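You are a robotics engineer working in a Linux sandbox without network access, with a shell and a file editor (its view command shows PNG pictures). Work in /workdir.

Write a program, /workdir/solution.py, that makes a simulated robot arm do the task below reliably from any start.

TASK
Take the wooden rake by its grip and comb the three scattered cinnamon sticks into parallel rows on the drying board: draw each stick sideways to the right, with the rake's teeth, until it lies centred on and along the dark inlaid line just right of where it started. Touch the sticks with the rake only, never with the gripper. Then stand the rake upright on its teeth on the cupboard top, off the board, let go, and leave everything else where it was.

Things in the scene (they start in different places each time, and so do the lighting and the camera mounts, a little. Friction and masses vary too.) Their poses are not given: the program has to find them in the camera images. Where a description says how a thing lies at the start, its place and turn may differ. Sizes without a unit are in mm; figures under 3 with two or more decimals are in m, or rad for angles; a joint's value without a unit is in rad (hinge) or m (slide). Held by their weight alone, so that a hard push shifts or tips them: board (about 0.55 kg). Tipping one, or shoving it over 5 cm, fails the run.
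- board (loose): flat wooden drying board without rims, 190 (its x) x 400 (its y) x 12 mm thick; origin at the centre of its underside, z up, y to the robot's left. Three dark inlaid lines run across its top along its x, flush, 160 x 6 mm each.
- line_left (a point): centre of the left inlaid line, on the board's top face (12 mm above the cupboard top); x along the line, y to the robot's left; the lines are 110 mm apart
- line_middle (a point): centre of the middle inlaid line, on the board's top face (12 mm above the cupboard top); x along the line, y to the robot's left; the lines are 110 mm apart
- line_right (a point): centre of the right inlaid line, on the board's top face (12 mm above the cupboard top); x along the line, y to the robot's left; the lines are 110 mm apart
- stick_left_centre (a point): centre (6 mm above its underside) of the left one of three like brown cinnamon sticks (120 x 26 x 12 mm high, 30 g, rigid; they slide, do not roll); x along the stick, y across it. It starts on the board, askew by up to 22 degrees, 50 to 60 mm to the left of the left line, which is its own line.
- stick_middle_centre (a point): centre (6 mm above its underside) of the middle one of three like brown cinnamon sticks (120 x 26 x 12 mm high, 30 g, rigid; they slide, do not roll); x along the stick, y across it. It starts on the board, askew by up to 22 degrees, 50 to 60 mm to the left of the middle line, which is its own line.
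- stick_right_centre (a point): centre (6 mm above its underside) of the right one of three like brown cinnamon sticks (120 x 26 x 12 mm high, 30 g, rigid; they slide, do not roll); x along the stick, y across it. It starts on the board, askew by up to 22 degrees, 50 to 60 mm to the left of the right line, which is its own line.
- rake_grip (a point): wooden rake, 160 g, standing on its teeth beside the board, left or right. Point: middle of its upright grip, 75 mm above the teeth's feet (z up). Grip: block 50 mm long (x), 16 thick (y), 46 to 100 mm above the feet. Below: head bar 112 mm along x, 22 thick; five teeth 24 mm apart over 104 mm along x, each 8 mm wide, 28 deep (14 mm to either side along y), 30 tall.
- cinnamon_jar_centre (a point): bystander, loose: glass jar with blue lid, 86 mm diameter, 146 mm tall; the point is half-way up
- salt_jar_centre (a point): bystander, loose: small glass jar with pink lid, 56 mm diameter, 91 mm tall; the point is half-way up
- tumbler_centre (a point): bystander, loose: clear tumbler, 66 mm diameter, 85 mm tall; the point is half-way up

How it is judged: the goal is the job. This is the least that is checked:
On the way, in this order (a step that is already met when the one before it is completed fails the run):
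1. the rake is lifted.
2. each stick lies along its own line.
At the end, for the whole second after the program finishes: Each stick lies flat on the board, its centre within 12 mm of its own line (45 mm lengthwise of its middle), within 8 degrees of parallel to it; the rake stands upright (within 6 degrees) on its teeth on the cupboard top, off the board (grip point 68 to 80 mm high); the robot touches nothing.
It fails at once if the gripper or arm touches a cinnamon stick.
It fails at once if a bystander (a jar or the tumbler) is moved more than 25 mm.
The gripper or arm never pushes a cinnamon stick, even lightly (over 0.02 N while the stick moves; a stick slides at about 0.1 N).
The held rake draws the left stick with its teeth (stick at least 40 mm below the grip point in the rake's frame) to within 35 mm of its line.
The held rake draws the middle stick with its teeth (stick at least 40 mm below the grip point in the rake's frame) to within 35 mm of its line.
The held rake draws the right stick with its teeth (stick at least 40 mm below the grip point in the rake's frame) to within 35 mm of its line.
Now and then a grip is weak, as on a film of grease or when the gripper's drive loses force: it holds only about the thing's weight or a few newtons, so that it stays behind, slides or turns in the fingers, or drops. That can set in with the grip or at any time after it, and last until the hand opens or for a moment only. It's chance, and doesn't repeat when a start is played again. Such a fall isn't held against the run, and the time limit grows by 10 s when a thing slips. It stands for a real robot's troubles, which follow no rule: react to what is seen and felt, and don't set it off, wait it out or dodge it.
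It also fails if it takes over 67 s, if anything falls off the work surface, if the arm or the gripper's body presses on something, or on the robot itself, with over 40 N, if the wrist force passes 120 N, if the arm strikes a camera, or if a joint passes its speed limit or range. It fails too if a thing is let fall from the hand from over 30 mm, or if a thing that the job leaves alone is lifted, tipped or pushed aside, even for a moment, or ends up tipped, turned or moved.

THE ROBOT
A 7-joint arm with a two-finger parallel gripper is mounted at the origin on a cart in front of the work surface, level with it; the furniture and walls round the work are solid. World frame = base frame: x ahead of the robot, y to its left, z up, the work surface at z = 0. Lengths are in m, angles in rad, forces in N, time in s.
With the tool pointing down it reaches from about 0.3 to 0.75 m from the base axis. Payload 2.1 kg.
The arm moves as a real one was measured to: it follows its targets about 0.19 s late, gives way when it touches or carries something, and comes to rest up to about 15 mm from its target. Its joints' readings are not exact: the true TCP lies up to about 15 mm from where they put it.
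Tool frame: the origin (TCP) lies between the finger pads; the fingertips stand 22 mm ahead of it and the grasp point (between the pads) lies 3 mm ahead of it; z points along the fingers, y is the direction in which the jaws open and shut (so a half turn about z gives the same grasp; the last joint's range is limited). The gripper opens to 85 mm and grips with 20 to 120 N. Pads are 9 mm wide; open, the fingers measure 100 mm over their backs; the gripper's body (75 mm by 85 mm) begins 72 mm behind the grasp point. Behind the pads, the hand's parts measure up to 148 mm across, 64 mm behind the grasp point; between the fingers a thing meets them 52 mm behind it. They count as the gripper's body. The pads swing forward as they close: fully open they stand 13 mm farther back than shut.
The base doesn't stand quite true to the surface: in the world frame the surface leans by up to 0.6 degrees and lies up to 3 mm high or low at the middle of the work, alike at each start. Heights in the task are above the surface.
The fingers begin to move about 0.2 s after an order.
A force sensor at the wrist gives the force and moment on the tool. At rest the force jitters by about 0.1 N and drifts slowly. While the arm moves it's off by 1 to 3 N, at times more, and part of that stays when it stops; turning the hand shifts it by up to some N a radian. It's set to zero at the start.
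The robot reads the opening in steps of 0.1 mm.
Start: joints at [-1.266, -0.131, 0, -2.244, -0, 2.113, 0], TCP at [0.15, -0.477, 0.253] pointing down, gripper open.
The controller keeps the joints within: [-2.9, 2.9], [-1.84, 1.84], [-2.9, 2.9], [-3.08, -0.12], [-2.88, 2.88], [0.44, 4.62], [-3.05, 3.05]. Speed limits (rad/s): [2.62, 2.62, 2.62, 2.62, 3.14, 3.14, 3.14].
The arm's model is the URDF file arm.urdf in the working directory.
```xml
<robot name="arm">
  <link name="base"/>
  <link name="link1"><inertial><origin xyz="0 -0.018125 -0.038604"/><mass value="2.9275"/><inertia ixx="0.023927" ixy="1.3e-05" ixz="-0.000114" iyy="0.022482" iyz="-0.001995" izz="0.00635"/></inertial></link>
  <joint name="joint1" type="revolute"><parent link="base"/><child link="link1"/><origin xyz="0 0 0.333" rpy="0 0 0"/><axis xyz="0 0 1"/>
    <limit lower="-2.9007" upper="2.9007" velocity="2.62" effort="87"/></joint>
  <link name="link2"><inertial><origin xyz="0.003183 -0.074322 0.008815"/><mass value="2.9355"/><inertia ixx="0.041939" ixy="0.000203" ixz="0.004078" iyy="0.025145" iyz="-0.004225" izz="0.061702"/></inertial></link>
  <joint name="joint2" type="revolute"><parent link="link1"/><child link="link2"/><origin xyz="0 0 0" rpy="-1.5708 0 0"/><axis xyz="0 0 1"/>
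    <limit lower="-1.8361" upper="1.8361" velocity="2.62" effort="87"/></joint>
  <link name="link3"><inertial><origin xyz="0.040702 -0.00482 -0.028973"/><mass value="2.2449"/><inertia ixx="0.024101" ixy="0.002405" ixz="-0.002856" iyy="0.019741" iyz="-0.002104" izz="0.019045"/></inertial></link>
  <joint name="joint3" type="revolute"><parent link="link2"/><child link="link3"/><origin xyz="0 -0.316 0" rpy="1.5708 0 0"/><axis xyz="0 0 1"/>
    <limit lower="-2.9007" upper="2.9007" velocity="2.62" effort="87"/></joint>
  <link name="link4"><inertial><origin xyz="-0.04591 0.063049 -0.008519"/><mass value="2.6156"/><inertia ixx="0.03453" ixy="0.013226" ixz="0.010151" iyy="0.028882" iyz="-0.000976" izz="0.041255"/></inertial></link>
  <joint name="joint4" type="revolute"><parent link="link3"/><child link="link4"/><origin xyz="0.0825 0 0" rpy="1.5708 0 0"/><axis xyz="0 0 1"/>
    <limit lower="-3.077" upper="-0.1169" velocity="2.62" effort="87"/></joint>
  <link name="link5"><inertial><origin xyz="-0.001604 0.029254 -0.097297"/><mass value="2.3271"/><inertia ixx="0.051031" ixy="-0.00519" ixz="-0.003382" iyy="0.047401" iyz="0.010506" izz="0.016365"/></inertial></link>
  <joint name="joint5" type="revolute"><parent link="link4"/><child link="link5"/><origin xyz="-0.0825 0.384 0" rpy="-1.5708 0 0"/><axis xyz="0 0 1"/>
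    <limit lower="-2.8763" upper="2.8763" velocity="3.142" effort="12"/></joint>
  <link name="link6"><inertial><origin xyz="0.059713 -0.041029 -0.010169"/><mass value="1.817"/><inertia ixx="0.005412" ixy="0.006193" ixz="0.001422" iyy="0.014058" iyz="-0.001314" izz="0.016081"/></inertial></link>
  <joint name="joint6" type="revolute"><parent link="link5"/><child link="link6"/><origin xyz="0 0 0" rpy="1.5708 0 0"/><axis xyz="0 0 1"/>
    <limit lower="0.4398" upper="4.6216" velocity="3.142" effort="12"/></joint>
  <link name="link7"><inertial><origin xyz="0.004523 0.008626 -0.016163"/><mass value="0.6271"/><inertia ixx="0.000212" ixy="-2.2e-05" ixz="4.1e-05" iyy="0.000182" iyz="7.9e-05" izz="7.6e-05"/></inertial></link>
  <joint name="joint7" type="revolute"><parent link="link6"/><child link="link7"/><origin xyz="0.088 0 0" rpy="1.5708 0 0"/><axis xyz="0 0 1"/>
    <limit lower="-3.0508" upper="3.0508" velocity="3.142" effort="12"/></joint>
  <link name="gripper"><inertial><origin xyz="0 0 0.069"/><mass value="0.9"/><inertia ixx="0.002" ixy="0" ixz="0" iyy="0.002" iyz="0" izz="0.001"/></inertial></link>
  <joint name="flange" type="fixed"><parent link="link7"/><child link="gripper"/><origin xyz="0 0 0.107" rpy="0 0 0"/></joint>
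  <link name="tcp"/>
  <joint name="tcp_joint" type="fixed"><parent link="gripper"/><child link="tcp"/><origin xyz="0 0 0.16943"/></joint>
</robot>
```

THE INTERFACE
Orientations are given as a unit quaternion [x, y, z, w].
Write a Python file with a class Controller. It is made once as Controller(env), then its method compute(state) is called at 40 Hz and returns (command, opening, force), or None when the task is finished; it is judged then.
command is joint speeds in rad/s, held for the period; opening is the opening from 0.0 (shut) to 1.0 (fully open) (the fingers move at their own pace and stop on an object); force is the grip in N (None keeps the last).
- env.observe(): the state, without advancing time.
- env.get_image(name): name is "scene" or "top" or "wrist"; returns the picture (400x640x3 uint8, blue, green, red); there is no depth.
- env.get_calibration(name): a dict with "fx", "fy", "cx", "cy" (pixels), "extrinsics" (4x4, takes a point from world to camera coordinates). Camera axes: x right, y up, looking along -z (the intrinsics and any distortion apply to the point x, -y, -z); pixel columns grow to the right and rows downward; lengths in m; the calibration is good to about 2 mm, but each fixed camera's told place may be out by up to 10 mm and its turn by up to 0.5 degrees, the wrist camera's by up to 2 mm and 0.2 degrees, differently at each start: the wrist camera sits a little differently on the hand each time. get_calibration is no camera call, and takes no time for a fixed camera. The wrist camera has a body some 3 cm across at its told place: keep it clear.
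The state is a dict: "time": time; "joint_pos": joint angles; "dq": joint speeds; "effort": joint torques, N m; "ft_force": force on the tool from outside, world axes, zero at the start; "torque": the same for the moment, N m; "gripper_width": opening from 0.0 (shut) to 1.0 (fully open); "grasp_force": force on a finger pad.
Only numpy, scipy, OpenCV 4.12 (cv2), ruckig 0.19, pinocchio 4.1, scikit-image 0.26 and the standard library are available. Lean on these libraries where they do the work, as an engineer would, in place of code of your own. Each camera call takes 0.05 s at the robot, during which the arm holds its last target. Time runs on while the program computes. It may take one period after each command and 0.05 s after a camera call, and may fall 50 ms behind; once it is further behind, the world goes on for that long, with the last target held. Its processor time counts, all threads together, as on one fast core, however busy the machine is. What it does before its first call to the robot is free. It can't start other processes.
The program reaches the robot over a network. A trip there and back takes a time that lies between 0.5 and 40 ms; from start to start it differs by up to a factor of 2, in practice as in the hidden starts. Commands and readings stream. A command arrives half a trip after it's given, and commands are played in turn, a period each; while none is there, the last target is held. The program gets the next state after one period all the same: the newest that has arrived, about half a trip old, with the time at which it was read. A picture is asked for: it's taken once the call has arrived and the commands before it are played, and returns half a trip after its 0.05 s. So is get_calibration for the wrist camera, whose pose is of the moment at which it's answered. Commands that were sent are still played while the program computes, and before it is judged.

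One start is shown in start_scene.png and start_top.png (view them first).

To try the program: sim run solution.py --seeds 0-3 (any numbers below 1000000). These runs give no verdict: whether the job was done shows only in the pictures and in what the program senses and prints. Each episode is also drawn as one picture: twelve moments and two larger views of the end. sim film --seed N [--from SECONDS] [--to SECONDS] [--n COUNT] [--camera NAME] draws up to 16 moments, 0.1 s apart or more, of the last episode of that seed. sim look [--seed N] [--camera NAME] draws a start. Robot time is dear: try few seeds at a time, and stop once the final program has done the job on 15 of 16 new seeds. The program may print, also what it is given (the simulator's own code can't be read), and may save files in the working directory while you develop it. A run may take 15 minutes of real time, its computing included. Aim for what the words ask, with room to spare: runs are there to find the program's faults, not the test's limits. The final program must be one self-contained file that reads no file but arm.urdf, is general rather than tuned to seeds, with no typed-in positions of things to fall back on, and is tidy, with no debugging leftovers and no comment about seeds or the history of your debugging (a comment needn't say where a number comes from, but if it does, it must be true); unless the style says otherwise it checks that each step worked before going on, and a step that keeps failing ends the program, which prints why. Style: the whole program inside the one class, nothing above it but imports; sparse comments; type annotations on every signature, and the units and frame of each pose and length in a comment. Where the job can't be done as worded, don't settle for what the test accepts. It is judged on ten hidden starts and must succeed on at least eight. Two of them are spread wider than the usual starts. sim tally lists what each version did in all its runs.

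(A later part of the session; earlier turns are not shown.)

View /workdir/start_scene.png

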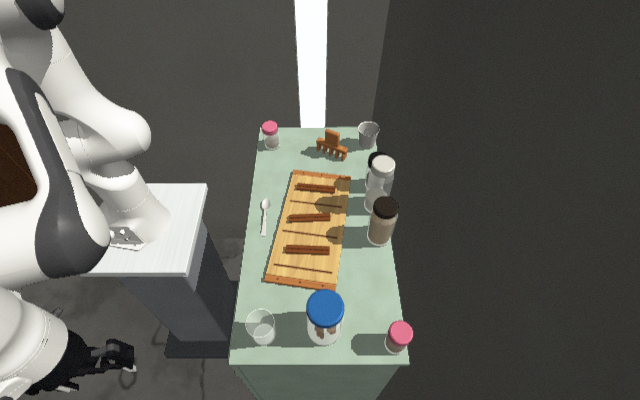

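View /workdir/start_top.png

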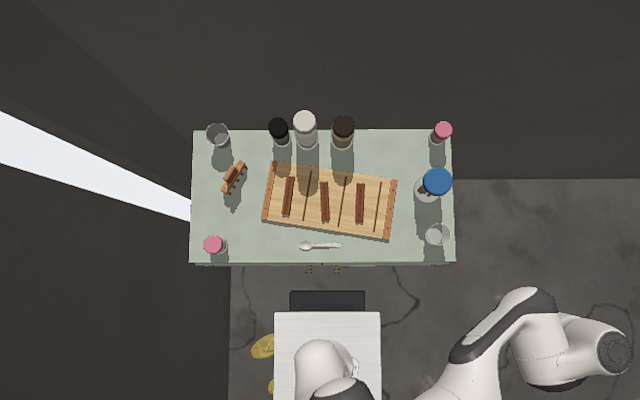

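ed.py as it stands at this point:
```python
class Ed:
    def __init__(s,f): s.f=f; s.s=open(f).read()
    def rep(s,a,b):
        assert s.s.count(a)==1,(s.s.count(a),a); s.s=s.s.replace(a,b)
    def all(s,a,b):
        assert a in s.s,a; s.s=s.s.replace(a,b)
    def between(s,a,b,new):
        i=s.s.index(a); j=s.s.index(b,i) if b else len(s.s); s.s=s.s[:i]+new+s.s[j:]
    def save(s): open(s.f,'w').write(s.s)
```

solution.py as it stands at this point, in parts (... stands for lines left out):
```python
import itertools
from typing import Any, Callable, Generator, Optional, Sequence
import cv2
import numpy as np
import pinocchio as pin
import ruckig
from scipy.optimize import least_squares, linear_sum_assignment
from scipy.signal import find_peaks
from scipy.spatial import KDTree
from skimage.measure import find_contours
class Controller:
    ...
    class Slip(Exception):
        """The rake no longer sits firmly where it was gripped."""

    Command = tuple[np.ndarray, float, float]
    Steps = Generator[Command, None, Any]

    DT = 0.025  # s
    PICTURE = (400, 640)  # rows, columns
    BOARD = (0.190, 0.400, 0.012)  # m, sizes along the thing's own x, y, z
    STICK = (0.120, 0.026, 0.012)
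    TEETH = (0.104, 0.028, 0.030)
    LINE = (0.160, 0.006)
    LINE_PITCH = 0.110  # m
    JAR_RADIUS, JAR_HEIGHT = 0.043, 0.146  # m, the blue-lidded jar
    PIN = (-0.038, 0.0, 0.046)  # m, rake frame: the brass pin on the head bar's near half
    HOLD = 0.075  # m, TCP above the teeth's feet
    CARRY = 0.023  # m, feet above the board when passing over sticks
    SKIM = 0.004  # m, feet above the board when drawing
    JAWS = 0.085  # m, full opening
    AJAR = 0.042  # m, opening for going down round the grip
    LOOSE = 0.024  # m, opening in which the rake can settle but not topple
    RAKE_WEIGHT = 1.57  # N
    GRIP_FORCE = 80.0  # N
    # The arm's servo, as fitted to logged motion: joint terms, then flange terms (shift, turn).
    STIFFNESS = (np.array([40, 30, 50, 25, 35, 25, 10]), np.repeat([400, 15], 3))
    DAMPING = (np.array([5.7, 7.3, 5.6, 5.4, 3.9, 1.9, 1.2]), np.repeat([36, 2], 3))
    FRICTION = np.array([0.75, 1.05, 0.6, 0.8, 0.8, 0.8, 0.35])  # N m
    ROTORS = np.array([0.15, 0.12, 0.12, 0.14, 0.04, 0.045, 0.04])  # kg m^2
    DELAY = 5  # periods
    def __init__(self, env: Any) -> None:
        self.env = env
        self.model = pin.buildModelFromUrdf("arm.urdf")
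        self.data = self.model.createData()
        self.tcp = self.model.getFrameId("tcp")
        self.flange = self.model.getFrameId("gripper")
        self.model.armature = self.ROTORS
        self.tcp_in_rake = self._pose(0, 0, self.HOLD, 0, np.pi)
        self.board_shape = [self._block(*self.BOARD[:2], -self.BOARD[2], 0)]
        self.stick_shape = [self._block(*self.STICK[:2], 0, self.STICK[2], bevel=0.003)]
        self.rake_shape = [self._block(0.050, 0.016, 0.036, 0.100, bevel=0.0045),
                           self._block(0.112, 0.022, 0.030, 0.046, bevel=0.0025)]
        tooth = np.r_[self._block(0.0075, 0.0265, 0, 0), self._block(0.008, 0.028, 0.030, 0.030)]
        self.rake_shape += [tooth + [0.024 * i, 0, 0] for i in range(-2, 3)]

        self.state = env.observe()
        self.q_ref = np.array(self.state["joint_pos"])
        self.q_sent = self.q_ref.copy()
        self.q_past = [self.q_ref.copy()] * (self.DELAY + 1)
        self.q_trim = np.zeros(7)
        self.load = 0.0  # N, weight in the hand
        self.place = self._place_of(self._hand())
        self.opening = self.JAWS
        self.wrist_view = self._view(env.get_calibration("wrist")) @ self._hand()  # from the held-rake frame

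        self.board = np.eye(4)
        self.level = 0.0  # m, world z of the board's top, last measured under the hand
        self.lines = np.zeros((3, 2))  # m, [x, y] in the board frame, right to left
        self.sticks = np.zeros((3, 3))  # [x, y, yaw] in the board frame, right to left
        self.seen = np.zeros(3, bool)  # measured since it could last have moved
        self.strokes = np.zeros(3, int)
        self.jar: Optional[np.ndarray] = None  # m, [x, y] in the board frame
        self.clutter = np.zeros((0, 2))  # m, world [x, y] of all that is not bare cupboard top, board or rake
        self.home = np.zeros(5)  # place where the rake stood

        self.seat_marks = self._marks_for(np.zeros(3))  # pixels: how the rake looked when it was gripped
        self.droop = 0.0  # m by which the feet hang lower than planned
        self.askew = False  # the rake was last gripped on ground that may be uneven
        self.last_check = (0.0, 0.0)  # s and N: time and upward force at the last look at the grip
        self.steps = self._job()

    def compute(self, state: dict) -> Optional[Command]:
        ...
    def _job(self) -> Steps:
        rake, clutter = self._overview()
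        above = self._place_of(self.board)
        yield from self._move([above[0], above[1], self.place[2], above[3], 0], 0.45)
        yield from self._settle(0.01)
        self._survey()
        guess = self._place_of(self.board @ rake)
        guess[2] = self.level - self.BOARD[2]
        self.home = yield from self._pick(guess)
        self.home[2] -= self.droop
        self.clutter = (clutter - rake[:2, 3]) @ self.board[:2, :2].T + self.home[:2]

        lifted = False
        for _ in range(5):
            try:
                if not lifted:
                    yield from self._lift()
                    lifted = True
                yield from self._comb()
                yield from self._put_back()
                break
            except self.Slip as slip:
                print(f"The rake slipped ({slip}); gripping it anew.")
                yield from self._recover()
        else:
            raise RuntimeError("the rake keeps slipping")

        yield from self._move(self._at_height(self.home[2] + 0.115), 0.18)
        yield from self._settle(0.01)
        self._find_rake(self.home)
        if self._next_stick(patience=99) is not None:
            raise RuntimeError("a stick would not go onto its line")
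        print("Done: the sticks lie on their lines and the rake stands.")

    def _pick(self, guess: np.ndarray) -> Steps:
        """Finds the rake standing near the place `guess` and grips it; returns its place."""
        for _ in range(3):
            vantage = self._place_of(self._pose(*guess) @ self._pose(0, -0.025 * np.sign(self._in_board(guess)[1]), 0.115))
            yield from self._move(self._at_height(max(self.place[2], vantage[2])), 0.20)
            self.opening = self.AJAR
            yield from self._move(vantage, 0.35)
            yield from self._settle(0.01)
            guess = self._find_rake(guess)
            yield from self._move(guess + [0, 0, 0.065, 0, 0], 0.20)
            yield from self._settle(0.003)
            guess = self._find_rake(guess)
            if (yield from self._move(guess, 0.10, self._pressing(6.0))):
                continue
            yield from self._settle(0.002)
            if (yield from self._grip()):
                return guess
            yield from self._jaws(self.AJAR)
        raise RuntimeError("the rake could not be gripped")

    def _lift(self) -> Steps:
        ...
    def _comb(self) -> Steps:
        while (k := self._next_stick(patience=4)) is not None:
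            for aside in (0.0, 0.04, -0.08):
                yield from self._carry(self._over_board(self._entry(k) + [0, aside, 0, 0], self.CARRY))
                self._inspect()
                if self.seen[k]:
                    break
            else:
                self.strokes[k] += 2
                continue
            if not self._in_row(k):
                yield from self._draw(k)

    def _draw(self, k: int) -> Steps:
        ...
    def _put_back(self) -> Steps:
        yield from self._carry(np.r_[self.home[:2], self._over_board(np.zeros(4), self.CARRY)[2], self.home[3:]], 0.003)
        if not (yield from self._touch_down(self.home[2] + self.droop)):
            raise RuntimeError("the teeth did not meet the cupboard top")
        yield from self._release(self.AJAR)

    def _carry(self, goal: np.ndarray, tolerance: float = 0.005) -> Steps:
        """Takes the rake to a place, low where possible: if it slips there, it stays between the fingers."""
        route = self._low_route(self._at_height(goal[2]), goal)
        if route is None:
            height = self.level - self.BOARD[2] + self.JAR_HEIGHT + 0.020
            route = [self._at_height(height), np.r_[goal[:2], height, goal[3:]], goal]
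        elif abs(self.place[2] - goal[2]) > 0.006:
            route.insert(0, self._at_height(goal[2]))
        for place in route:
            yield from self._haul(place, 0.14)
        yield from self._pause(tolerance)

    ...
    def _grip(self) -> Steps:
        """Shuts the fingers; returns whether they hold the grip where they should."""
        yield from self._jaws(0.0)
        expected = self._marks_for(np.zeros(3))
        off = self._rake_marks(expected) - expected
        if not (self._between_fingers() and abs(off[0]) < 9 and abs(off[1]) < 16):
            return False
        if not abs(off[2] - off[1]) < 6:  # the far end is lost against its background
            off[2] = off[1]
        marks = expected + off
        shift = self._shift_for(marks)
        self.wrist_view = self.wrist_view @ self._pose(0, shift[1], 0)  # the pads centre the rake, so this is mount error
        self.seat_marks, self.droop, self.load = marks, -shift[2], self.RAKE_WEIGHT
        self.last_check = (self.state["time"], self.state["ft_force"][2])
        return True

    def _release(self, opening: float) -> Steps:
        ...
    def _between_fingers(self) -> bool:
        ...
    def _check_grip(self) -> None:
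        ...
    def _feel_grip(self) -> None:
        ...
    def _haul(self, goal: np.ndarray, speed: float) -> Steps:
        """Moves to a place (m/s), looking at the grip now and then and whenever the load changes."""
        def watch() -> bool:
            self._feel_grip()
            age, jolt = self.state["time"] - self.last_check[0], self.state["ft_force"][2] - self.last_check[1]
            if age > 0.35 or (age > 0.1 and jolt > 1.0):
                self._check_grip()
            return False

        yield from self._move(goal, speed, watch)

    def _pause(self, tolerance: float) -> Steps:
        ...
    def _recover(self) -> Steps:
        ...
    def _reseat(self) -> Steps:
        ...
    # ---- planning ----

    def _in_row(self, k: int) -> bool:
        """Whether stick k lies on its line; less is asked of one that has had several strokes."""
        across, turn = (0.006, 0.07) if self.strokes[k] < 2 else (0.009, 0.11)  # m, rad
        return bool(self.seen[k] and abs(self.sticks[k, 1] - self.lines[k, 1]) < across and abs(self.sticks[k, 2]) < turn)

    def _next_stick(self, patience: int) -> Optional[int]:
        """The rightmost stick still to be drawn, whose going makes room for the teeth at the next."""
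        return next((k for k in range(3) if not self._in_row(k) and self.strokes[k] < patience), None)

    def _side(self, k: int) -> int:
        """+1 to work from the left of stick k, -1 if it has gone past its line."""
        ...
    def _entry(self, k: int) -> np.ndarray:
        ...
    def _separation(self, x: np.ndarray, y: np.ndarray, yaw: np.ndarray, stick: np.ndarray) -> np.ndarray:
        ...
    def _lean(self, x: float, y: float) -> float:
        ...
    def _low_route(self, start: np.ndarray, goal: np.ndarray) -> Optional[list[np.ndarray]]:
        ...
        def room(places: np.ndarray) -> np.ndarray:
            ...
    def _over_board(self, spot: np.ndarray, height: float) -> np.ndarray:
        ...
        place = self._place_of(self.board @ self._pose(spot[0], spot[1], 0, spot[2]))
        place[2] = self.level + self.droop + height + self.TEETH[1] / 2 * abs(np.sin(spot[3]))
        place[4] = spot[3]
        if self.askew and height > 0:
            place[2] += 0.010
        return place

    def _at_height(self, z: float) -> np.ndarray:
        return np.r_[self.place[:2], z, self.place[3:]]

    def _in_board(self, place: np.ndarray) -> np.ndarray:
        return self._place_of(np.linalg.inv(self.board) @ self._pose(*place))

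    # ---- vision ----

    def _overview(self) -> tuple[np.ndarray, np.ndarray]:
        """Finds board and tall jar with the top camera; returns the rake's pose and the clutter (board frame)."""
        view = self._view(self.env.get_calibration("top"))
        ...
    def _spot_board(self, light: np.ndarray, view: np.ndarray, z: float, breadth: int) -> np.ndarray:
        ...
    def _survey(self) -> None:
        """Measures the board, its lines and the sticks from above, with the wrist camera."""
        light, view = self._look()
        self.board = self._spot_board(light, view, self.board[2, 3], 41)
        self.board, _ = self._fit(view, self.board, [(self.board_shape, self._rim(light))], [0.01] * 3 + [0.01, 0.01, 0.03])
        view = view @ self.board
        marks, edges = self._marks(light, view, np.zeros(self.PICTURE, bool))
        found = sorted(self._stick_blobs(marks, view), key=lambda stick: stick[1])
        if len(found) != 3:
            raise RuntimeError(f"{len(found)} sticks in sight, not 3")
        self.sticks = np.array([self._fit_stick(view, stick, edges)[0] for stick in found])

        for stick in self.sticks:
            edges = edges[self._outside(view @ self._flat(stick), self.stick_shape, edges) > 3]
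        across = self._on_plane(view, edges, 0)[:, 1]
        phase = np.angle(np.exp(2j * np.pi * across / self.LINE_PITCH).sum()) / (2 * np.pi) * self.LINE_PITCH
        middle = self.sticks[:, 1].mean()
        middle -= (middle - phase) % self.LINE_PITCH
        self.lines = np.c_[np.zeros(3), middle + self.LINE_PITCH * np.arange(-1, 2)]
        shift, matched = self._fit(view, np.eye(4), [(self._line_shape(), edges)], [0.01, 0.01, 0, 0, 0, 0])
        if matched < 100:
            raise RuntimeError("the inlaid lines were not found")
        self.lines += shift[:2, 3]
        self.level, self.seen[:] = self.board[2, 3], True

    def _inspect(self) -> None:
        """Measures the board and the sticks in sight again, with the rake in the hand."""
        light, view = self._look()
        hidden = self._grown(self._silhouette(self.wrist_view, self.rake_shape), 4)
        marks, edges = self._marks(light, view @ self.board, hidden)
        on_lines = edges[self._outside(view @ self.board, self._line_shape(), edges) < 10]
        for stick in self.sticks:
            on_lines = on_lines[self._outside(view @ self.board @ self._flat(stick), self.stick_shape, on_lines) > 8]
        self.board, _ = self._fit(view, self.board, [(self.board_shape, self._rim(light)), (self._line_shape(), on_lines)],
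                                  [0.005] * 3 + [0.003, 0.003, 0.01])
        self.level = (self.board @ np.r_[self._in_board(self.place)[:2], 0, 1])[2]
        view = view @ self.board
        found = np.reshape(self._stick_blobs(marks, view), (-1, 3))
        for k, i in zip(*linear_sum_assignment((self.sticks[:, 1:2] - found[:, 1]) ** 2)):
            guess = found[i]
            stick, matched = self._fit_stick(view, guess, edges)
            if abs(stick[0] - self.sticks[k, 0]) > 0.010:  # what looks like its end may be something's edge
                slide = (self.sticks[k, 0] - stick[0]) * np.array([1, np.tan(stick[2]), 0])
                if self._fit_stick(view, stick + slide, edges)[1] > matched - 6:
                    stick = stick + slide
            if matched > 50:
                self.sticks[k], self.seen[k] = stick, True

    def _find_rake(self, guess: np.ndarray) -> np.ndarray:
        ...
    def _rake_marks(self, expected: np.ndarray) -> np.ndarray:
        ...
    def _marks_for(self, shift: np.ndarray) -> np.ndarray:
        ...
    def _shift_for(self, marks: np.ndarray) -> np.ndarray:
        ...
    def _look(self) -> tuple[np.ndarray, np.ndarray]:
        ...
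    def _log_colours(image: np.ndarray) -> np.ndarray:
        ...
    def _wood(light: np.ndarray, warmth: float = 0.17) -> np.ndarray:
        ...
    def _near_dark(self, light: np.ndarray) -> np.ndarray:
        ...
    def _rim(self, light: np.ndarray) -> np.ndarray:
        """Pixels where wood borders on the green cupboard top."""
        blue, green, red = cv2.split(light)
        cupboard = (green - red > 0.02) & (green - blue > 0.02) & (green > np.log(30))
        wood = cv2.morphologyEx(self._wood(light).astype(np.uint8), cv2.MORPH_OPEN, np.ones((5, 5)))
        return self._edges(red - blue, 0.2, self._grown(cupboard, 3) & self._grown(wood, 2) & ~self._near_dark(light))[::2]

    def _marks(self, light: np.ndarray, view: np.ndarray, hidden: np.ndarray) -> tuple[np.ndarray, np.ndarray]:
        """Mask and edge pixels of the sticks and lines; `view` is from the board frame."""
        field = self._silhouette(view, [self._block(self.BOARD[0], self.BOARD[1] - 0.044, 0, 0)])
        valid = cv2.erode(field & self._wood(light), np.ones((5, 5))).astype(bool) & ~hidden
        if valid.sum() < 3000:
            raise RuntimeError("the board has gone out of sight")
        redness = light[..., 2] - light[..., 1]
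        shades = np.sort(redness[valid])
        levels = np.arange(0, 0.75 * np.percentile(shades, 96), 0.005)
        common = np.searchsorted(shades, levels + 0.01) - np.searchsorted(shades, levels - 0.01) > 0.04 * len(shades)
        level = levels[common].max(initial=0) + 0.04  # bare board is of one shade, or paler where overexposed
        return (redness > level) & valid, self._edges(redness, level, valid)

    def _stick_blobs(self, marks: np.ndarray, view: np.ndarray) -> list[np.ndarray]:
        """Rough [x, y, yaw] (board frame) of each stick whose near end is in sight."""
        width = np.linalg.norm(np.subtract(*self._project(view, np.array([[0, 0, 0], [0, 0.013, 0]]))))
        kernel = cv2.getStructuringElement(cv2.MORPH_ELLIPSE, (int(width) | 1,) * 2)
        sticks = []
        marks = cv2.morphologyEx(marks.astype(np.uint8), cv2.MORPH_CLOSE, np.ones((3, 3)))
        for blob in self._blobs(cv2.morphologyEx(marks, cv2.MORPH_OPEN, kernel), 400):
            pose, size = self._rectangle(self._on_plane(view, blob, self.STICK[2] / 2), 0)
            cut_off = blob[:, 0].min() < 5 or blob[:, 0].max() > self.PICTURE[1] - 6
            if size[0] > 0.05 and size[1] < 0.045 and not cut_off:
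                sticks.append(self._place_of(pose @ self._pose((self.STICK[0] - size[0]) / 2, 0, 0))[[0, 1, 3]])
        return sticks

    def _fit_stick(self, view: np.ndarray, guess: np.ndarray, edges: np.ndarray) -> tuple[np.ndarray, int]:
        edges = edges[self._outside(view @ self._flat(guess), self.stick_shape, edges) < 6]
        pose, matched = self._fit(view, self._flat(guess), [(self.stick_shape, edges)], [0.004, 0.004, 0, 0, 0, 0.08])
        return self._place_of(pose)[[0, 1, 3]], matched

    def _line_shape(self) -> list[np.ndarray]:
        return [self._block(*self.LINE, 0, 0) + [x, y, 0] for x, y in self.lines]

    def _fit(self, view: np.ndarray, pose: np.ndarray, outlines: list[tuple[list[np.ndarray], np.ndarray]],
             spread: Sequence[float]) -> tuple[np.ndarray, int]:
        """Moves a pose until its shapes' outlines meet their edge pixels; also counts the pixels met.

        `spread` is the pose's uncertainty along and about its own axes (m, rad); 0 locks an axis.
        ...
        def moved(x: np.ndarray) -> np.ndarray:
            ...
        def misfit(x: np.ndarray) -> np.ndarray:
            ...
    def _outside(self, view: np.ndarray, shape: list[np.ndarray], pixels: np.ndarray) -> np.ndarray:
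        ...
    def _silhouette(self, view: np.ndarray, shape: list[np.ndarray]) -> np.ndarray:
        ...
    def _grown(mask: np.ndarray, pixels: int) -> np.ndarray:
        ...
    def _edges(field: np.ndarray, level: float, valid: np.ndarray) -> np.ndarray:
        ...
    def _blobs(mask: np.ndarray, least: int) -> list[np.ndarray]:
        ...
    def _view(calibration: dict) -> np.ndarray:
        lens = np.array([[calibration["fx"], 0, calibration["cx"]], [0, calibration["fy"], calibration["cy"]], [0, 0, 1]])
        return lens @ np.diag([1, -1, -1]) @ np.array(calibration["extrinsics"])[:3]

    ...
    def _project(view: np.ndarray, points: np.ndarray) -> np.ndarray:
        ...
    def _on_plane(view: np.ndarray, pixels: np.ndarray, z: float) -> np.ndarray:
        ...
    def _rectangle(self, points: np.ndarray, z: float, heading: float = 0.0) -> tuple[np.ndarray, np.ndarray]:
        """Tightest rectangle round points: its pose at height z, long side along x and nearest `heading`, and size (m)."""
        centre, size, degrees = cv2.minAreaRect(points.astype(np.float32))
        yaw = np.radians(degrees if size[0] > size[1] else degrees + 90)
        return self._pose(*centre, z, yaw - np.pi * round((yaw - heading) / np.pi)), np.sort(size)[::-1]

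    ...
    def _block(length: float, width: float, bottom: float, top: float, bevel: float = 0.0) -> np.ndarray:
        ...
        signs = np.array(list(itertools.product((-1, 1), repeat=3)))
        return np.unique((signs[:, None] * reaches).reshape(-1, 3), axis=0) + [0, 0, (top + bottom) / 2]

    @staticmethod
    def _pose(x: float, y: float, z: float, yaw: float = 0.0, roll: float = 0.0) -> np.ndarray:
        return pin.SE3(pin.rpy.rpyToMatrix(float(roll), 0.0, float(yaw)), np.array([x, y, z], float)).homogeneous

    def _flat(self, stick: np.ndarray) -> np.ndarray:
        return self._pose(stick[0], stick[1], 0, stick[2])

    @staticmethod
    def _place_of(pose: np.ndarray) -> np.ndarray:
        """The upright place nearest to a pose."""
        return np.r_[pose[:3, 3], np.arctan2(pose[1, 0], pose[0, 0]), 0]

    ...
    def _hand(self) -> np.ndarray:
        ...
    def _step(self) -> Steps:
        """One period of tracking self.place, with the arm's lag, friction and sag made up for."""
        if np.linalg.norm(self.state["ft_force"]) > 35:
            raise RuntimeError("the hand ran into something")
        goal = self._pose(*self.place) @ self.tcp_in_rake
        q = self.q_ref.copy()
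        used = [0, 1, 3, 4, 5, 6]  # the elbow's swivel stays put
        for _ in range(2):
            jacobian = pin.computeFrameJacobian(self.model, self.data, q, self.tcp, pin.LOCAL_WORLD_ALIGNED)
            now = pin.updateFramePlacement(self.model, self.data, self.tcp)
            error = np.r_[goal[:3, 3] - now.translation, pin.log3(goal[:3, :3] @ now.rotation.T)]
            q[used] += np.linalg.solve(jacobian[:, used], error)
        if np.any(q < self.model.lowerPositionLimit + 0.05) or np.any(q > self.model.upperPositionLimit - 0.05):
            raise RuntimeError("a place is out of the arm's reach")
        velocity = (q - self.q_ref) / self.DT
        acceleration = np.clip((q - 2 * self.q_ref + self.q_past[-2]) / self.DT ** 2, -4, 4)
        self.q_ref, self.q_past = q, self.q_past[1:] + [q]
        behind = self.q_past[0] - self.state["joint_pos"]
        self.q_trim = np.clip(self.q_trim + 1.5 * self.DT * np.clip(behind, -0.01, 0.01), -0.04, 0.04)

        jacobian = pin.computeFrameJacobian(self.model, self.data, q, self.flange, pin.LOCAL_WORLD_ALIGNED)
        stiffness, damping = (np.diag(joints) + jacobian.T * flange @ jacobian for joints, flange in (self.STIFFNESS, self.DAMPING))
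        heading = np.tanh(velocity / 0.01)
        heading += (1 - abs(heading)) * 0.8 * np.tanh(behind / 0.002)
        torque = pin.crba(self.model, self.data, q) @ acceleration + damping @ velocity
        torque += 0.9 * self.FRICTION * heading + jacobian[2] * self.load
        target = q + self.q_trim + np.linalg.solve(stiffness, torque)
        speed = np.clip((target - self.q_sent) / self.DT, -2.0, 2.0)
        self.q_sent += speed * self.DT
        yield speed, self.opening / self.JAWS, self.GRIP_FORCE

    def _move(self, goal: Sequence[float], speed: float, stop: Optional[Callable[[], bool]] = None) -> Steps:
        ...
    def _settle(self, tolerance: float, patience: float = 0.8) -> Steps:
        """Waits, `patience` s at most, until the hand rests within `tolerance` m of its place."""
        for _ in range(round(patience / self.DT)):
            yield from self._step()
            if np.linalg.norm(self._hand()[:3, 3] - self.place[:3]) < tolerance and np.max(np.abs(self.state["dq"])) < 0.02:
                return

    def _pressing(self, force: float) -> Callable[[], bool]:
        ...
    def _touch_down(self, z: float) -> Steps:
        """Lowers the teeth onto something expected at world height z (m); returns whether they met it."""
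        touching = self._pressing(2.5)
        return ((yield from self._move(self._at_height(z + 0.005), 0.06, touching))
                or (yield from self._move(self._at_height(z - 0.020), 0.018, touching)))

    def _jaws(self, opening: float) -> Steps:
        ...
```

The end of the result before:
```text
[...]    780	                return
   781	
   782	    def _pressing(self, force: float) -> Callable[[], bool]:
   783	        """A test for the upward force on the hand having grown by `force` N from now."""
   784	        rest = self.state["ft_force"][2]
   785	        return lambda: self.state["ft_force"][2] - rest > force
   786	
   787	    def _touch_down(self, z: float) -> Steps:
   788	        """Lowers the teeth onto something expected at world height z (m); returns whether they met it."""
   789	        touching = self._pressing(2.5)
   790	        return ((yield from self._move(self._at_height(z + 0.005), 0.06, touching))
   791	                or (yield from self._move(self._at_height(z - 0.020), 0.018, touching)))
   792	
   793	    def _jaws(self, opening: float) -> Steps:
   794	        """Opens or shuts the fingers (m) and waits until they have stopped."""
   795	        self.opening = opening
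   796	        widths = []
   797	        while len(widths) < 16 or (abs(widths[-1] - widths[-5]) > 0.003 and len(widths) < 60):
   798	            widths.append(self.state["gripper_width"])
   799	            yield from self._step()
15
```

```bash
cd /workdir; python - <<'E'
from ed import Ed
e=Ed('solution.py')
e.between("        return ((yield from self._move(self._at_height(z + 0.005)","    def _jaws",'''        for height, speed in ((0.005, 0.06), (0.005, 0.018), (-0.020, 0.018)):
            if (yield from self._move(self._at_height(z + height), speed, touching)):
                if self._hand()[2, 3] < z + 0.008:
                    return True
                yield from self._settle(0, 0.25)  # an early touch must last, or it was the sensor's wobble
                if touching():
                    return True
        return False

''')
e.rep('''            raise RuntimeError("the teeth did not meet the cupboard top")
''','''            raise RuntimeError("the teeth did not meet the cupboard top")
        if self._hand()[2, 3] > self.home[2] + self.droop + 0.012:
            self._check_grip()
            raise RuntimeError("something is in the way where the rake stood")
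''')
e.rep("        if self._next_stick(patience=99) is not None:","        if not all(self._in_row(k) for k in range(3)):")
e.rep("self._next_stick(patience=4)","self._next_stick()")
e.rep("def _next_stick(self, patience: int)","def _next_stick(self)")
e.rep("self.strokes[k] < patience","self.strokes[k] < self.MAX_STROKES")
e.rep("    RAKE_WEIGHT =","    MAX_STROKES = 4  # per stick\n    RAKE_WEIGHT =")
e.between("        return bool(self.seen[k] and abs","    def _next_stick",'''        error = abs(self.sticks[k] - [*self.lines[k], 0])
        return bool(self.seen[k] and np.all(error < [0.042, across, turn]))

''')
e.all("self._marks(light","self._dark_parts(light")
e.rep("    def _marks(self, light: np.ndarray, view: np.ndarray, hidden: np.ndarray) -> tuple[np.ndarray, np.ndarray]:","    def _dark_parts(self, light: np.ndarray, view: np.ndarray, hidden: np.ndarray) -> tuple[np.ndarray, np.ndarray]:")
e.all("marks, edges = self._dark_parts","dark, edges = self._dark_parts"); e.all("self._stick_blobs(marks,","self._stick_blobs(dark,")
e.rep("def _stick_blobs(self, marks:","def _stick_blobs(self, dark:")
e.rep("""        sticks = []
        marks = cv2.morphologyEx(marks.astype(np.uint8), cv2.MORPH_CLOSE, np.ones((3, 3)))
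        for blob in self._blobs(cv2.morphologyEx(marks,""","""        dark = cv2.morphologyEx(dark.astype(np.uint8), cv2.MORPH_CLOSE, np.ones((3, 3)))
        sticks = []
        for blob in self._blobs(cv2.morphologyEx(dark,""")
e.rep("            vantage = self._place_of(self._pose(*guess) @ self._pose(0, -0.025 * np.sign(self._in_board(guess)[1]), 0.115))","            inward = -np.sign(self._in_board(guess)[1])\n            vantage = self._place_of(self._pose(*guess) @ self._pose(0, 0.025 * inward, 0.115))")
e.rep("        self.wrist_view = self.wrist_view @ self._pose(0, shift[1], 0)  # the pads centre the rake, so this is mount error","        # The pads centre the rake, so a sideways shift is an error in the camera's told place.\n        self.wrist_view = self.wrist_view @ self._pose(0, shift[1], 0)")
e.rep("        yield from self._carry(np.r_[self.home[:2], self._over_board(np.zeros(4), self.CARRY)[2], self.home[3:]], 0.003)","""        \"\"\"Stands the rake where it stood at the start, and lets go.\"\"\"
        height = self._over_board(np.zeros(4), self.CARRY)[2]
        yield from self._carry(np.r_[self.home[:2], height, self.home[3:]], 0.003)""")
e.rep('''        """Takes the rake to a place, low where possible: if it slips there, it stays between the fingers."""''','''        """Takes the rake to within `tolerance` m of a place, low if it can: a slip then leaves it in the fingers."""''')
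e.rep('"""Moves to a place (m/s), looking','"""Moves to a place at `speed` m/s, looking')
e.rep("        return self._edges(red - blue, 0.2, self._grown(cupboard, 3) & self._grown(wood, 2) & ~self._near_dark(light))[::2]","        valid = self._grown(cupboard, 3) & self._grown(wood, 2) & ~self._near_dark(light)\n        return self._edges(red - blue, 0.2, valid)[::2]")
e.rep('''        lens = np.array([[calibration["fx"], 0, calibration["cx"]], [0, calibration["fy"], calibration["cy"]], [0, 0, 1]])''','''        fx, fy, cx, cy = (calibration[key] for key in ("fx", "fy", "cx", "cy"))
        lens = np.array([[fx, 0, cx], [0, fy, cy], [0, 0, 1]])''')
e.rep('"""Tightest rectangle round points: its pose at height z, long side along x and nearest `heading`, and size (m)."""','"""Pose (height z, long side along x, yaw nearest `heading`) and size (m) of the rectangle round points."""')
e.rep("        stiffness, damping = (np.diag(joints) + jacobian.T * flange @ jacobian for joints","        stiffness, damping = (np.diag(joints) + jacobian.T * flange @ jacobian\n                              for joints")
e.rep("            if np.linalg.norm(self._hand()[:3, 3] - self.place[:3]) < tolerance and np.max(np.abs(self.state[\"dq\"])) < 0.02:","            still = np.max(np.abs(self.state[\"dq\"])) < 0.02\n            if still and np.linalg.norm(self._hand()[:3, 3] - self.place[:3]) < tolerance:")
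e.rep('''    def _fit_stick(self, view: np.ndarray, guess: np.ndarray, edges: np.ndarray) -> tuple[np.ndarray, int]:
''','''    def _fit_stick(self, view: np.ndarray, guess: np.ndarray, edges: np.ndarray) -> tuple[np.ndarray, int]:
        """A stick's [x, y, yaw] (board frame) refined from a guess, and the count of edge pixels it meets."""
''')
e.rep('''    def _flat(self, stick: np.ndarray) -> np.ndarray:
''','''    def _flat(self, stick: np.ndarray) -> np.ndarray:
        """Pose (board frame) of a stick's underside, from its [x, y, yaw]."""
''')
e.rep('''    def _in_board(self, place: np.ndarray) -> np.ndarray:
''','''    def _in_board(self, place: np.ndarray) -> np.ndarray:
        """A place expressed in the board frame."""
''')
e.rep('''    def _at_height(self, z: float) -> np.ndarray:
''','''    def _at_height(self, z: float) -> np.ndarray:
        """The present place, moved to world height z (m)."""
''')
e.rep('''    def _line_shape(self) -> list[np.ndarray]:
''','''    def _line_shape(self) -> list[np.ndarray]:
        """Corners (m, board frame) of the three lines."""
''')
e.rep("    BOARD = (0.190, 0.400, 0.012)  # m, sizes along the thing's own x, y, z","    BOARD = (0.190, 0.400, 0.012)  # m, here and below: sizes along the thing's own x, y, z")
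e.rep("        self.board_shape = [","        # Shapes are lists of convex parts, each given by its corners (m, the thing's own frame).\n        self.board_shape = [")
e.save()
E
awk 'length>120{print FILENAME":"NR": "$0}' solution.py; sed -n 280,580p solution.py
```

```text
solution.py:397:         for dx, y, yaw in itertools.product(np.linspace(-0.10, 0.10, 9), np.linspace(start[1], goal[1], 8), (start[3], goal[3])):
solution.py:399:         routes.sort(key=lambda route: np.linalg.norm(np.diff([start] + route, axis=0)[:, :2], axis=1).sum() + 0.01 * len(route))
solution.py:449:         known = self._grown(cv2.fillConvexPoly(np.zeros(self.PICTURE, np.uint8), cv2.convexHull(rake_blob), 1), 2) | on_board
solution.py:470:         self.board, _ = self._fit(view, self.board, [(self.board_shape, self._rim(light))], [0.01] * 3 + [0.01, 0.01, 0.03])
solution.py:499:         self.board, _ = self._fit(view, self.board, [(self.board_shape, self._rim(light)), (self._line_shape(), on_lines)],
solution.py:537:         """Pixels [column and row of the brass pin, row of the far end] of the rake between the fingers; NaN if unseen."""
solution.py:555:         return np.r_[pin_at, ends[np.argmax(np.minimum(fall[ends], 0.25) * np.exp(-abs(ends - expected[2]) / 15))] + 0.5]
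    def _haul(self, goal: np.ndarray, speed: float) -> Steps:
        """Moves to a place at `speed` m/s, looking at the grip now and then and whenever the load changes."""
        def watch() -> bool:
            self._feel_grip()
            age, jolt = self.state["time"] - self.last_check[0], self.state["ft_force"][2] - self.last_check[1]
            if age > 0.35 or (age > 0.1 and jolt > 1.0):
                self._check_grip()
            return False

        yield from self._move(goal, speed, watch)

    def _pause(self, tolerance: float) -> Steps:
        """Comes to rest within `tolerance` m and checks the grip."""
        yield from self._settle(tolerance)
        self._check_grip()

    def _recover(self) -> Steps:
        """Gets a firm hold of the rake again, where it has come down."""
        yield from self._settle(0.006, 0.5)
        across = self._in_board(self.place)[1]
        self.seen &= abs(self.sticks[:, 1] - across) > 0.15
        at_home = np.linalg.norm(self.place[:2] - self.home[:2]) < 0.015
        cupboard = self.level - self.BOARD[2]
        off_board = at_home or abs(across) > self.BOARD[1] / 2 + 0.06
        uneven = not off_board and self.place[2] > self.level + self.droop + self.STICK[2]
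        ground = cupboard if off_board else self.level
        pressing = self._pressing(2.5)
        if self._between_fingers():
            yield from self._move(self._at_height(min(self.place[2], ground + 0.007)), 0.04,
                                  lambda: pressing() or not self._between_fingers())
        if self._between_fingers():
            yield from self._release(self.LOOSE)
            self.askew = uneven
            if (yield from self._reseat()):
                return
        self.load, self.askew = 0.0, False
        yield from self._pick(np.r_[self.place[:2], cupboard, self.place[3], 0])

    def _reseat(self) -> Steps:
        """Centres the loosened fingers on the standing rake and grips it; returns whether that worked."""
        for attempt in range(5):
            yield from self._settle(0.002, 0.4)
            marks = self._rake_marks(self._marks_for(np.zeros(3)))
            if np.isnan(marks[0]):
                break
            too_deep = np.isnan(marks[2])  # the hand's body hides the grip's end
            shift = np.array([0.004, 0, 0.008]) if too_deep else self._shift_for(marks)
            if not too_deep and np.all(abs(shift) < 0.003 + 0.002 * attempt):
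                if (yield from self._grip()):
                    return True
                yield from self._jaws(self.LOOSE)
                continue
            step = np.clip(shift, [-0.012, -0.004, -0.040], [0.012, 0.004, 0.012])
            goal = np.r_[(self._hand() @ np.r_[step, 1])[:3], self.place[3:]]
            goal[2] = max(goal[2], self.level - self.BOARD[2] - 0.006)
            if (yield from self._move(goal, 0.08, self._pressing(5.0))):
                yield from self._move(self._at_height(self._hand()[2, 3] + 0.006), 0.08)
        return False

    # ---- planning ----

    def _in_row(self, k: int) -> bool:
        """Whether stick k lies on its line; less is asked of one that has had several strokes."""
        across, turn = (0.006, 0.07) if self.strokes[k] < 2 else (0.009, 0.11)  # m, rad
        error = abs(self.sticks[k] - [*self.lines[k], 0])
        return bool(self.seen[k] and np.all(error < [0.042, across, turn]))

    def _next_stick(self) -> Optional[int]:
        """The rightmost stick still to be drawn, whose going makes room for the teeth at the next."""
        return next((k for k in range(3) if not self._in_row(k) and self.strokes[k] < self.MAX_STROKES), None)

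    def _side(self, k: int) -> int:
        """+1 to work from the left of stick k, -1 if it has gone past its line."""
        return 1 if self.sticks[k, 1] > self.lines[k, 1] - 0.003 else -1

    def _entry(self, k: int) -> np.ndarray:
        """Where to lower the teeth beside stick k: [x, y, yaw, roll] in the board frame."""
        sx, sy, syaw = self.sticks[k]
        dx, dy, yaw = (g.ravel() for g in np.meshgrid(
            np.linspace(-0.040, 0.040, 17), np.arange(0.028, 0.066, 0.001), syaw + np.linspace(-0.4, 0.4, 13)))
        x, y = sx + dx, sy + self._side(k) * dy
        room = np.min([self._separation(x, y, yaw, stick) for stick in self.sticks], axis=0)
        best = np.argmax(np.minimum(room, 0.010) - 0.12 * abs(dx) - 0.05 * dy - 0.004 * abs(yaw - syaw / 2))
        return np.array([x[best], y[best], yaw[best], self._lean(x[best], y[best])])

    def _separation(self, x: np.ndarray, y: np.ndarray, yaw: np.ndarray, stick: np.ndarray) -> np.ndarray:
        """Gap (m) between the teeth's footprint and a stick, by separating axes; all in the board frame."""
        gaps = []
        for axis in (yaw, yaw + np.pi / 2, stick[2], stick[2] + np.pi / 2):
            gap = abs((x - stick[0]) * np.cos(axis) + (y - stick[1]) * np.sin(axis))
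            for size, turn in ((self.TEETH, yaw), (self.STICK, stick[2])):
                gap = gap - (size[0] * abs(np.cos(turn - axis)) + size[1] * abs(np.sin(turn - axis))) / 2
            gaps.append(gap)
        return np.max(gaps, axis=0)

    def _lean(self, x: float, y: float) -> float:
        """Roll that keeps the hand's knuckles off the tall jar, with the rake at x, y (m, board frame)."""
        if self.jar is None:
            return 0.0
        knuckles = 0.074  # m, half the closed hand's width, with a margin
        overlap = knuckles + self.JAR_RADIUS - np.hypot(*(self.jar - [x, y]))
        return float(np.sign(self.jar[1] - y) * np.clip(overlap / (self.JAR_HEIGHT - self.BOARD[2]), 0, 0.2))

    def _low_route(self, start: np.ndarray, goal: np.ndarray) -> Optional[list[np.ndarray]]:
        """Places leading round the clutter from start to goal with at most one turn, or None."""
        over_board = all(abs(self._in_board(end)[1]) < self.BOARD[1] / 2 for end in (start, goal))
        if over_board or np.linalg.norm(start[:2] - goal[:2]) < 0.015:
            return [goal]
        clutter = KDTree(self.clutter)

        def room(places: np.ndarray) -> np.ndarray:
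            """Distance (m) from the rake's long axis to the clutter, at each place."""
            axis = np.c_[np.cos(places[:, 3]), np.sin(places[:, 3])]
            spine = [places[:, :2] + x * axis for x in np.linspace(-0.044, 0.044, 5)]
            return clutter.query(spine, distance_upper_bound=0.05)[0].min(axis=0)

        routes = [[goal]]
        for dx, y, yaw in itertools.product(np.linspace(-0.10, 0.10, 9), np.linspace(start[1], goal[1], 8), (start[3], goal[3])):
            routes.append([np.array([self.board[0, 3] + dx, y, goal[2], yaw, 0]), goal])
        routes.sort(key=lambda route: np.linalg.norm(np.diff([start] + route, axis=0)[:, :2], axis=1).sum() + 0.01 * len(route))
        for route in routes:
            path = np.vstack([np.linspace(a, b, 30) for a, b in zip([start] + route, route)])
            # Where an end is cramped, the way need only widen from there.
            widening = room(path[[0, -1]]) - 0.002 + 0.1 * np.linalg.norm(path[:, None, :2] - path[[0, -1], :2], axis=2)
            if np.all(room(path) > np.clip(widening.min(axis=1), 0.014, 0.036)):
                return route
        return None

    def _over_board(self, spot: np.ndarray, height: float) -> np.ndarray:
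        """Place for a spot [x, y, yaw, roll] (board frame), the lowest feet `height` m above the board."""
        place = self._place_of(self.board @ self._pose(spot[0], spot[1], 0, spot[2]))
        place[2] = self.level + self.droop + height + self.TEETH[1] / 2 * abs(np.sin(spot[3]))
        place[4] = spot[3]
        if self.askew and height > 0:
            place[2] += 0.010
        return place

    def _at_height(self, z: float) -> np.ndarray:
        """The present place, moved to world height z (m)."""
        return np.r_[self.place[:2], z, self.place[3:]]

    def _in_board(self, place: np.ndarray) -> np.ndarray:
        """A place expressed in the board frame."""
        return self._place_of(np.linalg.inv(self.board) @ self._pose(*place))

    # ---- vision ----

    def _overview(self) -> tuple[np.ndarray, np.ndarray]:
        """Finds board and tall jar with the top camera; returns the rake's pose and the clutter (board frame)."""
        view = self._view(self.env.get_calibration("top"))
        light = self._log_colours(self.env.get_image("top"))
        blue, green, red = cv2.split(light)
        self.board = self._spot_board(light, view, self.BOARD[2], 21)
        on_board = self._grown(self._silhouette(view @ self.board, self.board_shape), 2)
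        rakes = []
        for blob in self._blobs(self._wood(light) & ~on_board, 100):
            pose, size = self._rectangle(self._on_plane(view, blob, 0.042), 0)
            ahead, aside = abs(pose[:2, 3] - self.board[:2, 3])
            if 0.09 < size[0] < 0.16 and size[1] < 0.08 and ahead < 0.25 and 0.18 < aside < 0.6:
                rakes.append((np.median((red - blue)[blob[:, 1], blob[:, 0]]), pose, blob))
        if not rakes:
            raise RuntimeError("no rake in sight")
        _, rake, rake_blob = max(rakes, key=lambda found: found[0])
        rake, view = np.linalg.inv(self.board) @ rake, view @ self.board

        lids = self._blobs(blue - red > 0.35, 250)
        if lids:
            self.jar = self._on_plane(view, lids[0], self.JAR_HEIGHT - self.BOARD[2]).mean(axis=0)

        known = self._grown(cv2.fillConvexPoly(np.zeros(self.PICTURE, np.uint8), cv2.convexHull(rake_blob), 1), 2) | on_board
        greenness = green - (red + blue) / 2
        cupboard = np.median(greenness[self._grown(known, 7) & ~known])
        foreign = ((greenness < 0.7 * cupboard) | (blue - red > 0.35)) & ~known
        foreign = cv2.morphologyEx(foreign.astype(np.uint8), cv2.MORPH_OPEN, np.ones((3, 3)))
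        clutter = self._on_plane(view, np.argwhere(foreign)[:, ::-1], -self.BOARD[2])
        return rake, clutter[(abs(clutter[:, 0]) < 0.3) & (abs(clutter[:, 1]) < abs(rake[1, 3]) + 0.01)]

    def _spot_board(self, light: np.ndarray, view: np.ndarray, z: float, breadth: int) -> np.ndarray:
        """Rough pose of the board, its top at z (m): the largest wooden patch over `breadth` pixels across."""
        broad = cv2.morphologyEx(self._wood(light).astype(np.uint8), cv2.MORPH_OPEN, np.ones((breadth, breadth)))
        for blob in self._blobs(broad, 2000):
            pose, size = self._rectangle(self._on_plane(view, blob, z), z, np.pi / 2)
            if np.all(abs(size[::-1] - self.BOARD[:2]) < 0.06):
                return pose @ self._pose(0, 0, 0, -np.pi / 2)
        raise RuntimeError("no board in sight")

    def _survey(self) -> None:
        """Measures the board, its lines and the sticks from above, with the wrist camera."""
        light, view = self._look()
        self.board = self._spot_board(light, view, self.board[2, 3], 41)
        self.board, _ = self._fit(view, self.board, [(self.board_shape, self._rim(light))], [0.01] * 3 + [0.01, 0.01, 0.03])
        view = view @ self.board
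        dark, edges = self._dark_parts(light, view, np.zeros(self.PICTURE, bool))
        found = sorted(self._stick_blobs(dark, view), key=lambda stick: stick[1])
        if len(found) != 3:
            raise RuntimeError(f"{len(found)} sticks in sight, not 3")
        self.sticks = np.array([self._fit_stick(view, stick, edges)[0] for stick in found])

        for stick in self.sticks:
            edges = edges[self._outside(view @ self._flat(stick), self.stick_shape, edges) > 3]
        across = self._on_plane(view, edges, 0)[:, 1]
        phase = np.angle(np.exp(2j * np.pi * across / self.LINE_PITCH).sum()) / (2 * np.pi) * self.LINE_PITCH
        middle = self.sticks[:, 1].mean()
        middle -= (middle - phase) % self.LINE_PITCH
        self.lines = np.c_[np.zeros(3), middle + self.LINE_PITCH * np.arange(-1, 2)]
        shift, matched = self._fit(view, np.eye(4), [(self._line_shape(), edges)], [0.01, 0.01, 0, 0, 0, 0])
        if matched < 100:
            raise RuntimeError("the inlaid lines were not found")
        self.lines += shift[:2, 3]
        self.level, self.seen[:] = self.board[2, 3], True

    def _inspect(self) -> None:
        """Measures the board and the sticks in sight again, with the rake in the hand."""
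        light, view = self._look()
        hidden = self._grown(self._silhouette(self.wrist_view, self.rake_shape), 4)
        dark, edges = self._dark_parts(light, view @ self.board, hidden)
        on_lines = edges[self._outside(view @ self.board, self._line_shape(), edges) < 10]
        for stick in self.sticks:
            on_lines = on_lines[self._outside(view @ self.board @ self._flat(stick), self.stick_shape, on_lines) > 8]
        self.board, _ = self._fit(view, self.board, [(self.board_shape, self._rim(light)), (self._line_shape(), on_lines)],
                                  [0.005] * 3 + [0.003, 0.003, 0.01])
        self.level = (self.board @ np.r_[self._in_board(self.place)[:2], 0, 1])[2]
        view = view @ self.board
        found = np.reshape(self._stick_blobs(dark, view), (-1, 3))
        for k, i in zip(*linear_sum_assignment((self.sticks[:, 1:2] - found[:, 1]) ** 2)):
            guess = found[i]
            stick, matched = self._fit_stick(view, guess, edges)
            if abs(stick[0] - self.sticks[k, 0]) > 0.010:  # what looks like its end may be something's edge
                slide = (self.sticks[k, 0] - stick[0]) * np.array([1, np.tan(stick[2]), 0])
                if self._fit_stick(view, stick + slide, edges)[1] > matched - 6:
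                    stick = stick + slide
            if matched > 50:
                self.sticks[k], self.seen[k] = stick, True

    def _find_rake(self, guess: np.ndarray) -> np.ndarray:
        """Place of the rake standing on the cupboard near the place `guess`."""
        light, view = self._look()
        on_board = self._grown(self._silhouette(view @ self.board, self.board_shape), 10)
        found = []
        for blob in self._blobs(self._wood(light, 0.25) & ~on_board, 1200):
            pose, size = self._rectangle(self._on_plane(view, blob, guess[2] + 0.055), guess[2], guess[3])
            if 0.08 < size[0] < 0.18:
                found.append((np.linalg.norm(pose[:2, 3] - guess[:2]), pose, blob))
        if not found:
            raise RuntimeError("the rake is not on the cupboard top under the hand")
        _, pose, blob = min(found, key=lambda item: item[0])
        near = np.zeros(self.PICTURE, bool)
        near[blob[:, 1], blob[:, 0]] = True
        valid = self._grown(near, 2) & ~self._near_dark(light) & ~on_board
        edges = self._edges(light[..., 2] - light[..., 0], 0.25, valid)
        pose[:3, :3] = pin.exp3(np.cross([0, 0, 1], self.board[:3, 2])) @ pose[:3, :3]
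        pose, matched = self._fit(view, pose, [(self.rake_shape, edges)], [0.01, 0.01, 0.01, 0, 0, 0.1])
        if matched < 0.5 * len(edges):
            raise RuntimeError("the rake does not stand upright")
        return self._place_of(pose)

    def _rake_marks(self, expected: np.ndarray) -> np.ndarray:
        """Pixels [column and row of the brass pin, row of the far end] of the rake between the fingers; NaN if unseen."""
        light, _ = self._look()
        column, row = self._project(self.wrist_view, np.array([self.PIN]))[0].round().astype(int)
        left, top = column - 16, row - 28
        brass = cv2.blur(light[top:row + 24, left:column + 17] @ np.float32([-1, 1, 0]), (3, 3))
        wood = np.median(brass[10:, 6:-6])
        spots = self._blobs(brass > max((wood + brass.max()) / 2, wood + 0.04), 35)
        if not spots:
            return np.full(3, np.nan)
        pin_at = spots[0].mean(axis=0) + [left, top]

        brown = np.median(light[:, column - 7:column + 8] @ np.float32([-1, -1, 2]), axis=1)
        before = np.convolve(brown, np.ones(3) / 3)[:len(brown)]
        fall = before[:-3] - before[3:]
        ends, _ = find_peaks(fall, height=0.12, distance=3)
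        ends = ends[(ends > row + 70) & (before[ends] > 0.7 * np.median(brown[row + 25:row + 70]))]
        if not len(ends):
            return np.r_[pin_at, np.nan]
        return np.r_[pin_at, ends[np.argmax(np.minimum(fall[ends], 0.25) * np.exp(-abs(ends - expected[2]) / 15))] + 0.5]

    def _marks_for(self, shift: np.ndarray) -> np.ndarray:
        """What _rake_marks would give with the rake shifted (m, rake frame) from its seat."""
        view = self.wrist_view @ self._pose(*shift)
        blur = 2  # pixels by which dark wood looks shorter against a bright ground
        return np.r_[self._project(view, np.array([self.PIN]))[0],
                     self._project(view, np.vstack(self.rake_shape))[:, 1].max() - blur]

    def _shift_for(self, marks: np.ndarray) -> np.ndarray:
        """The inverse of _marks_for."""
        return least_squares(lambda shift: self._marks_for(shift) - marks, np.zeros(3), x_scale=0.01, max_nfev=10).x

    def _look(self) -> tuple[np.ndarray, np.ndarray]:
        """Log colours of a wrist picture, and its view from the world frame."""
        image = self.env.get_image("wrist")
        self.state = self.env.observe()
        return self._log_colours(image), self.wrist_view @ np.linalg.inv(self._hand())

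    @staticmethod
    def _log_colours(image: np.ndarray) -> np.ndarray:
        """Differences between these channels hardly change in shadow."""
        return cv2.log(cv2.GaussianBlur(image.astype(np.float32), (0, 0), 0.6) + 2)

    @staticmethod
    def _wood(light: np.ndarray, warmth: float = 0.17) -> np.ndarray:
```

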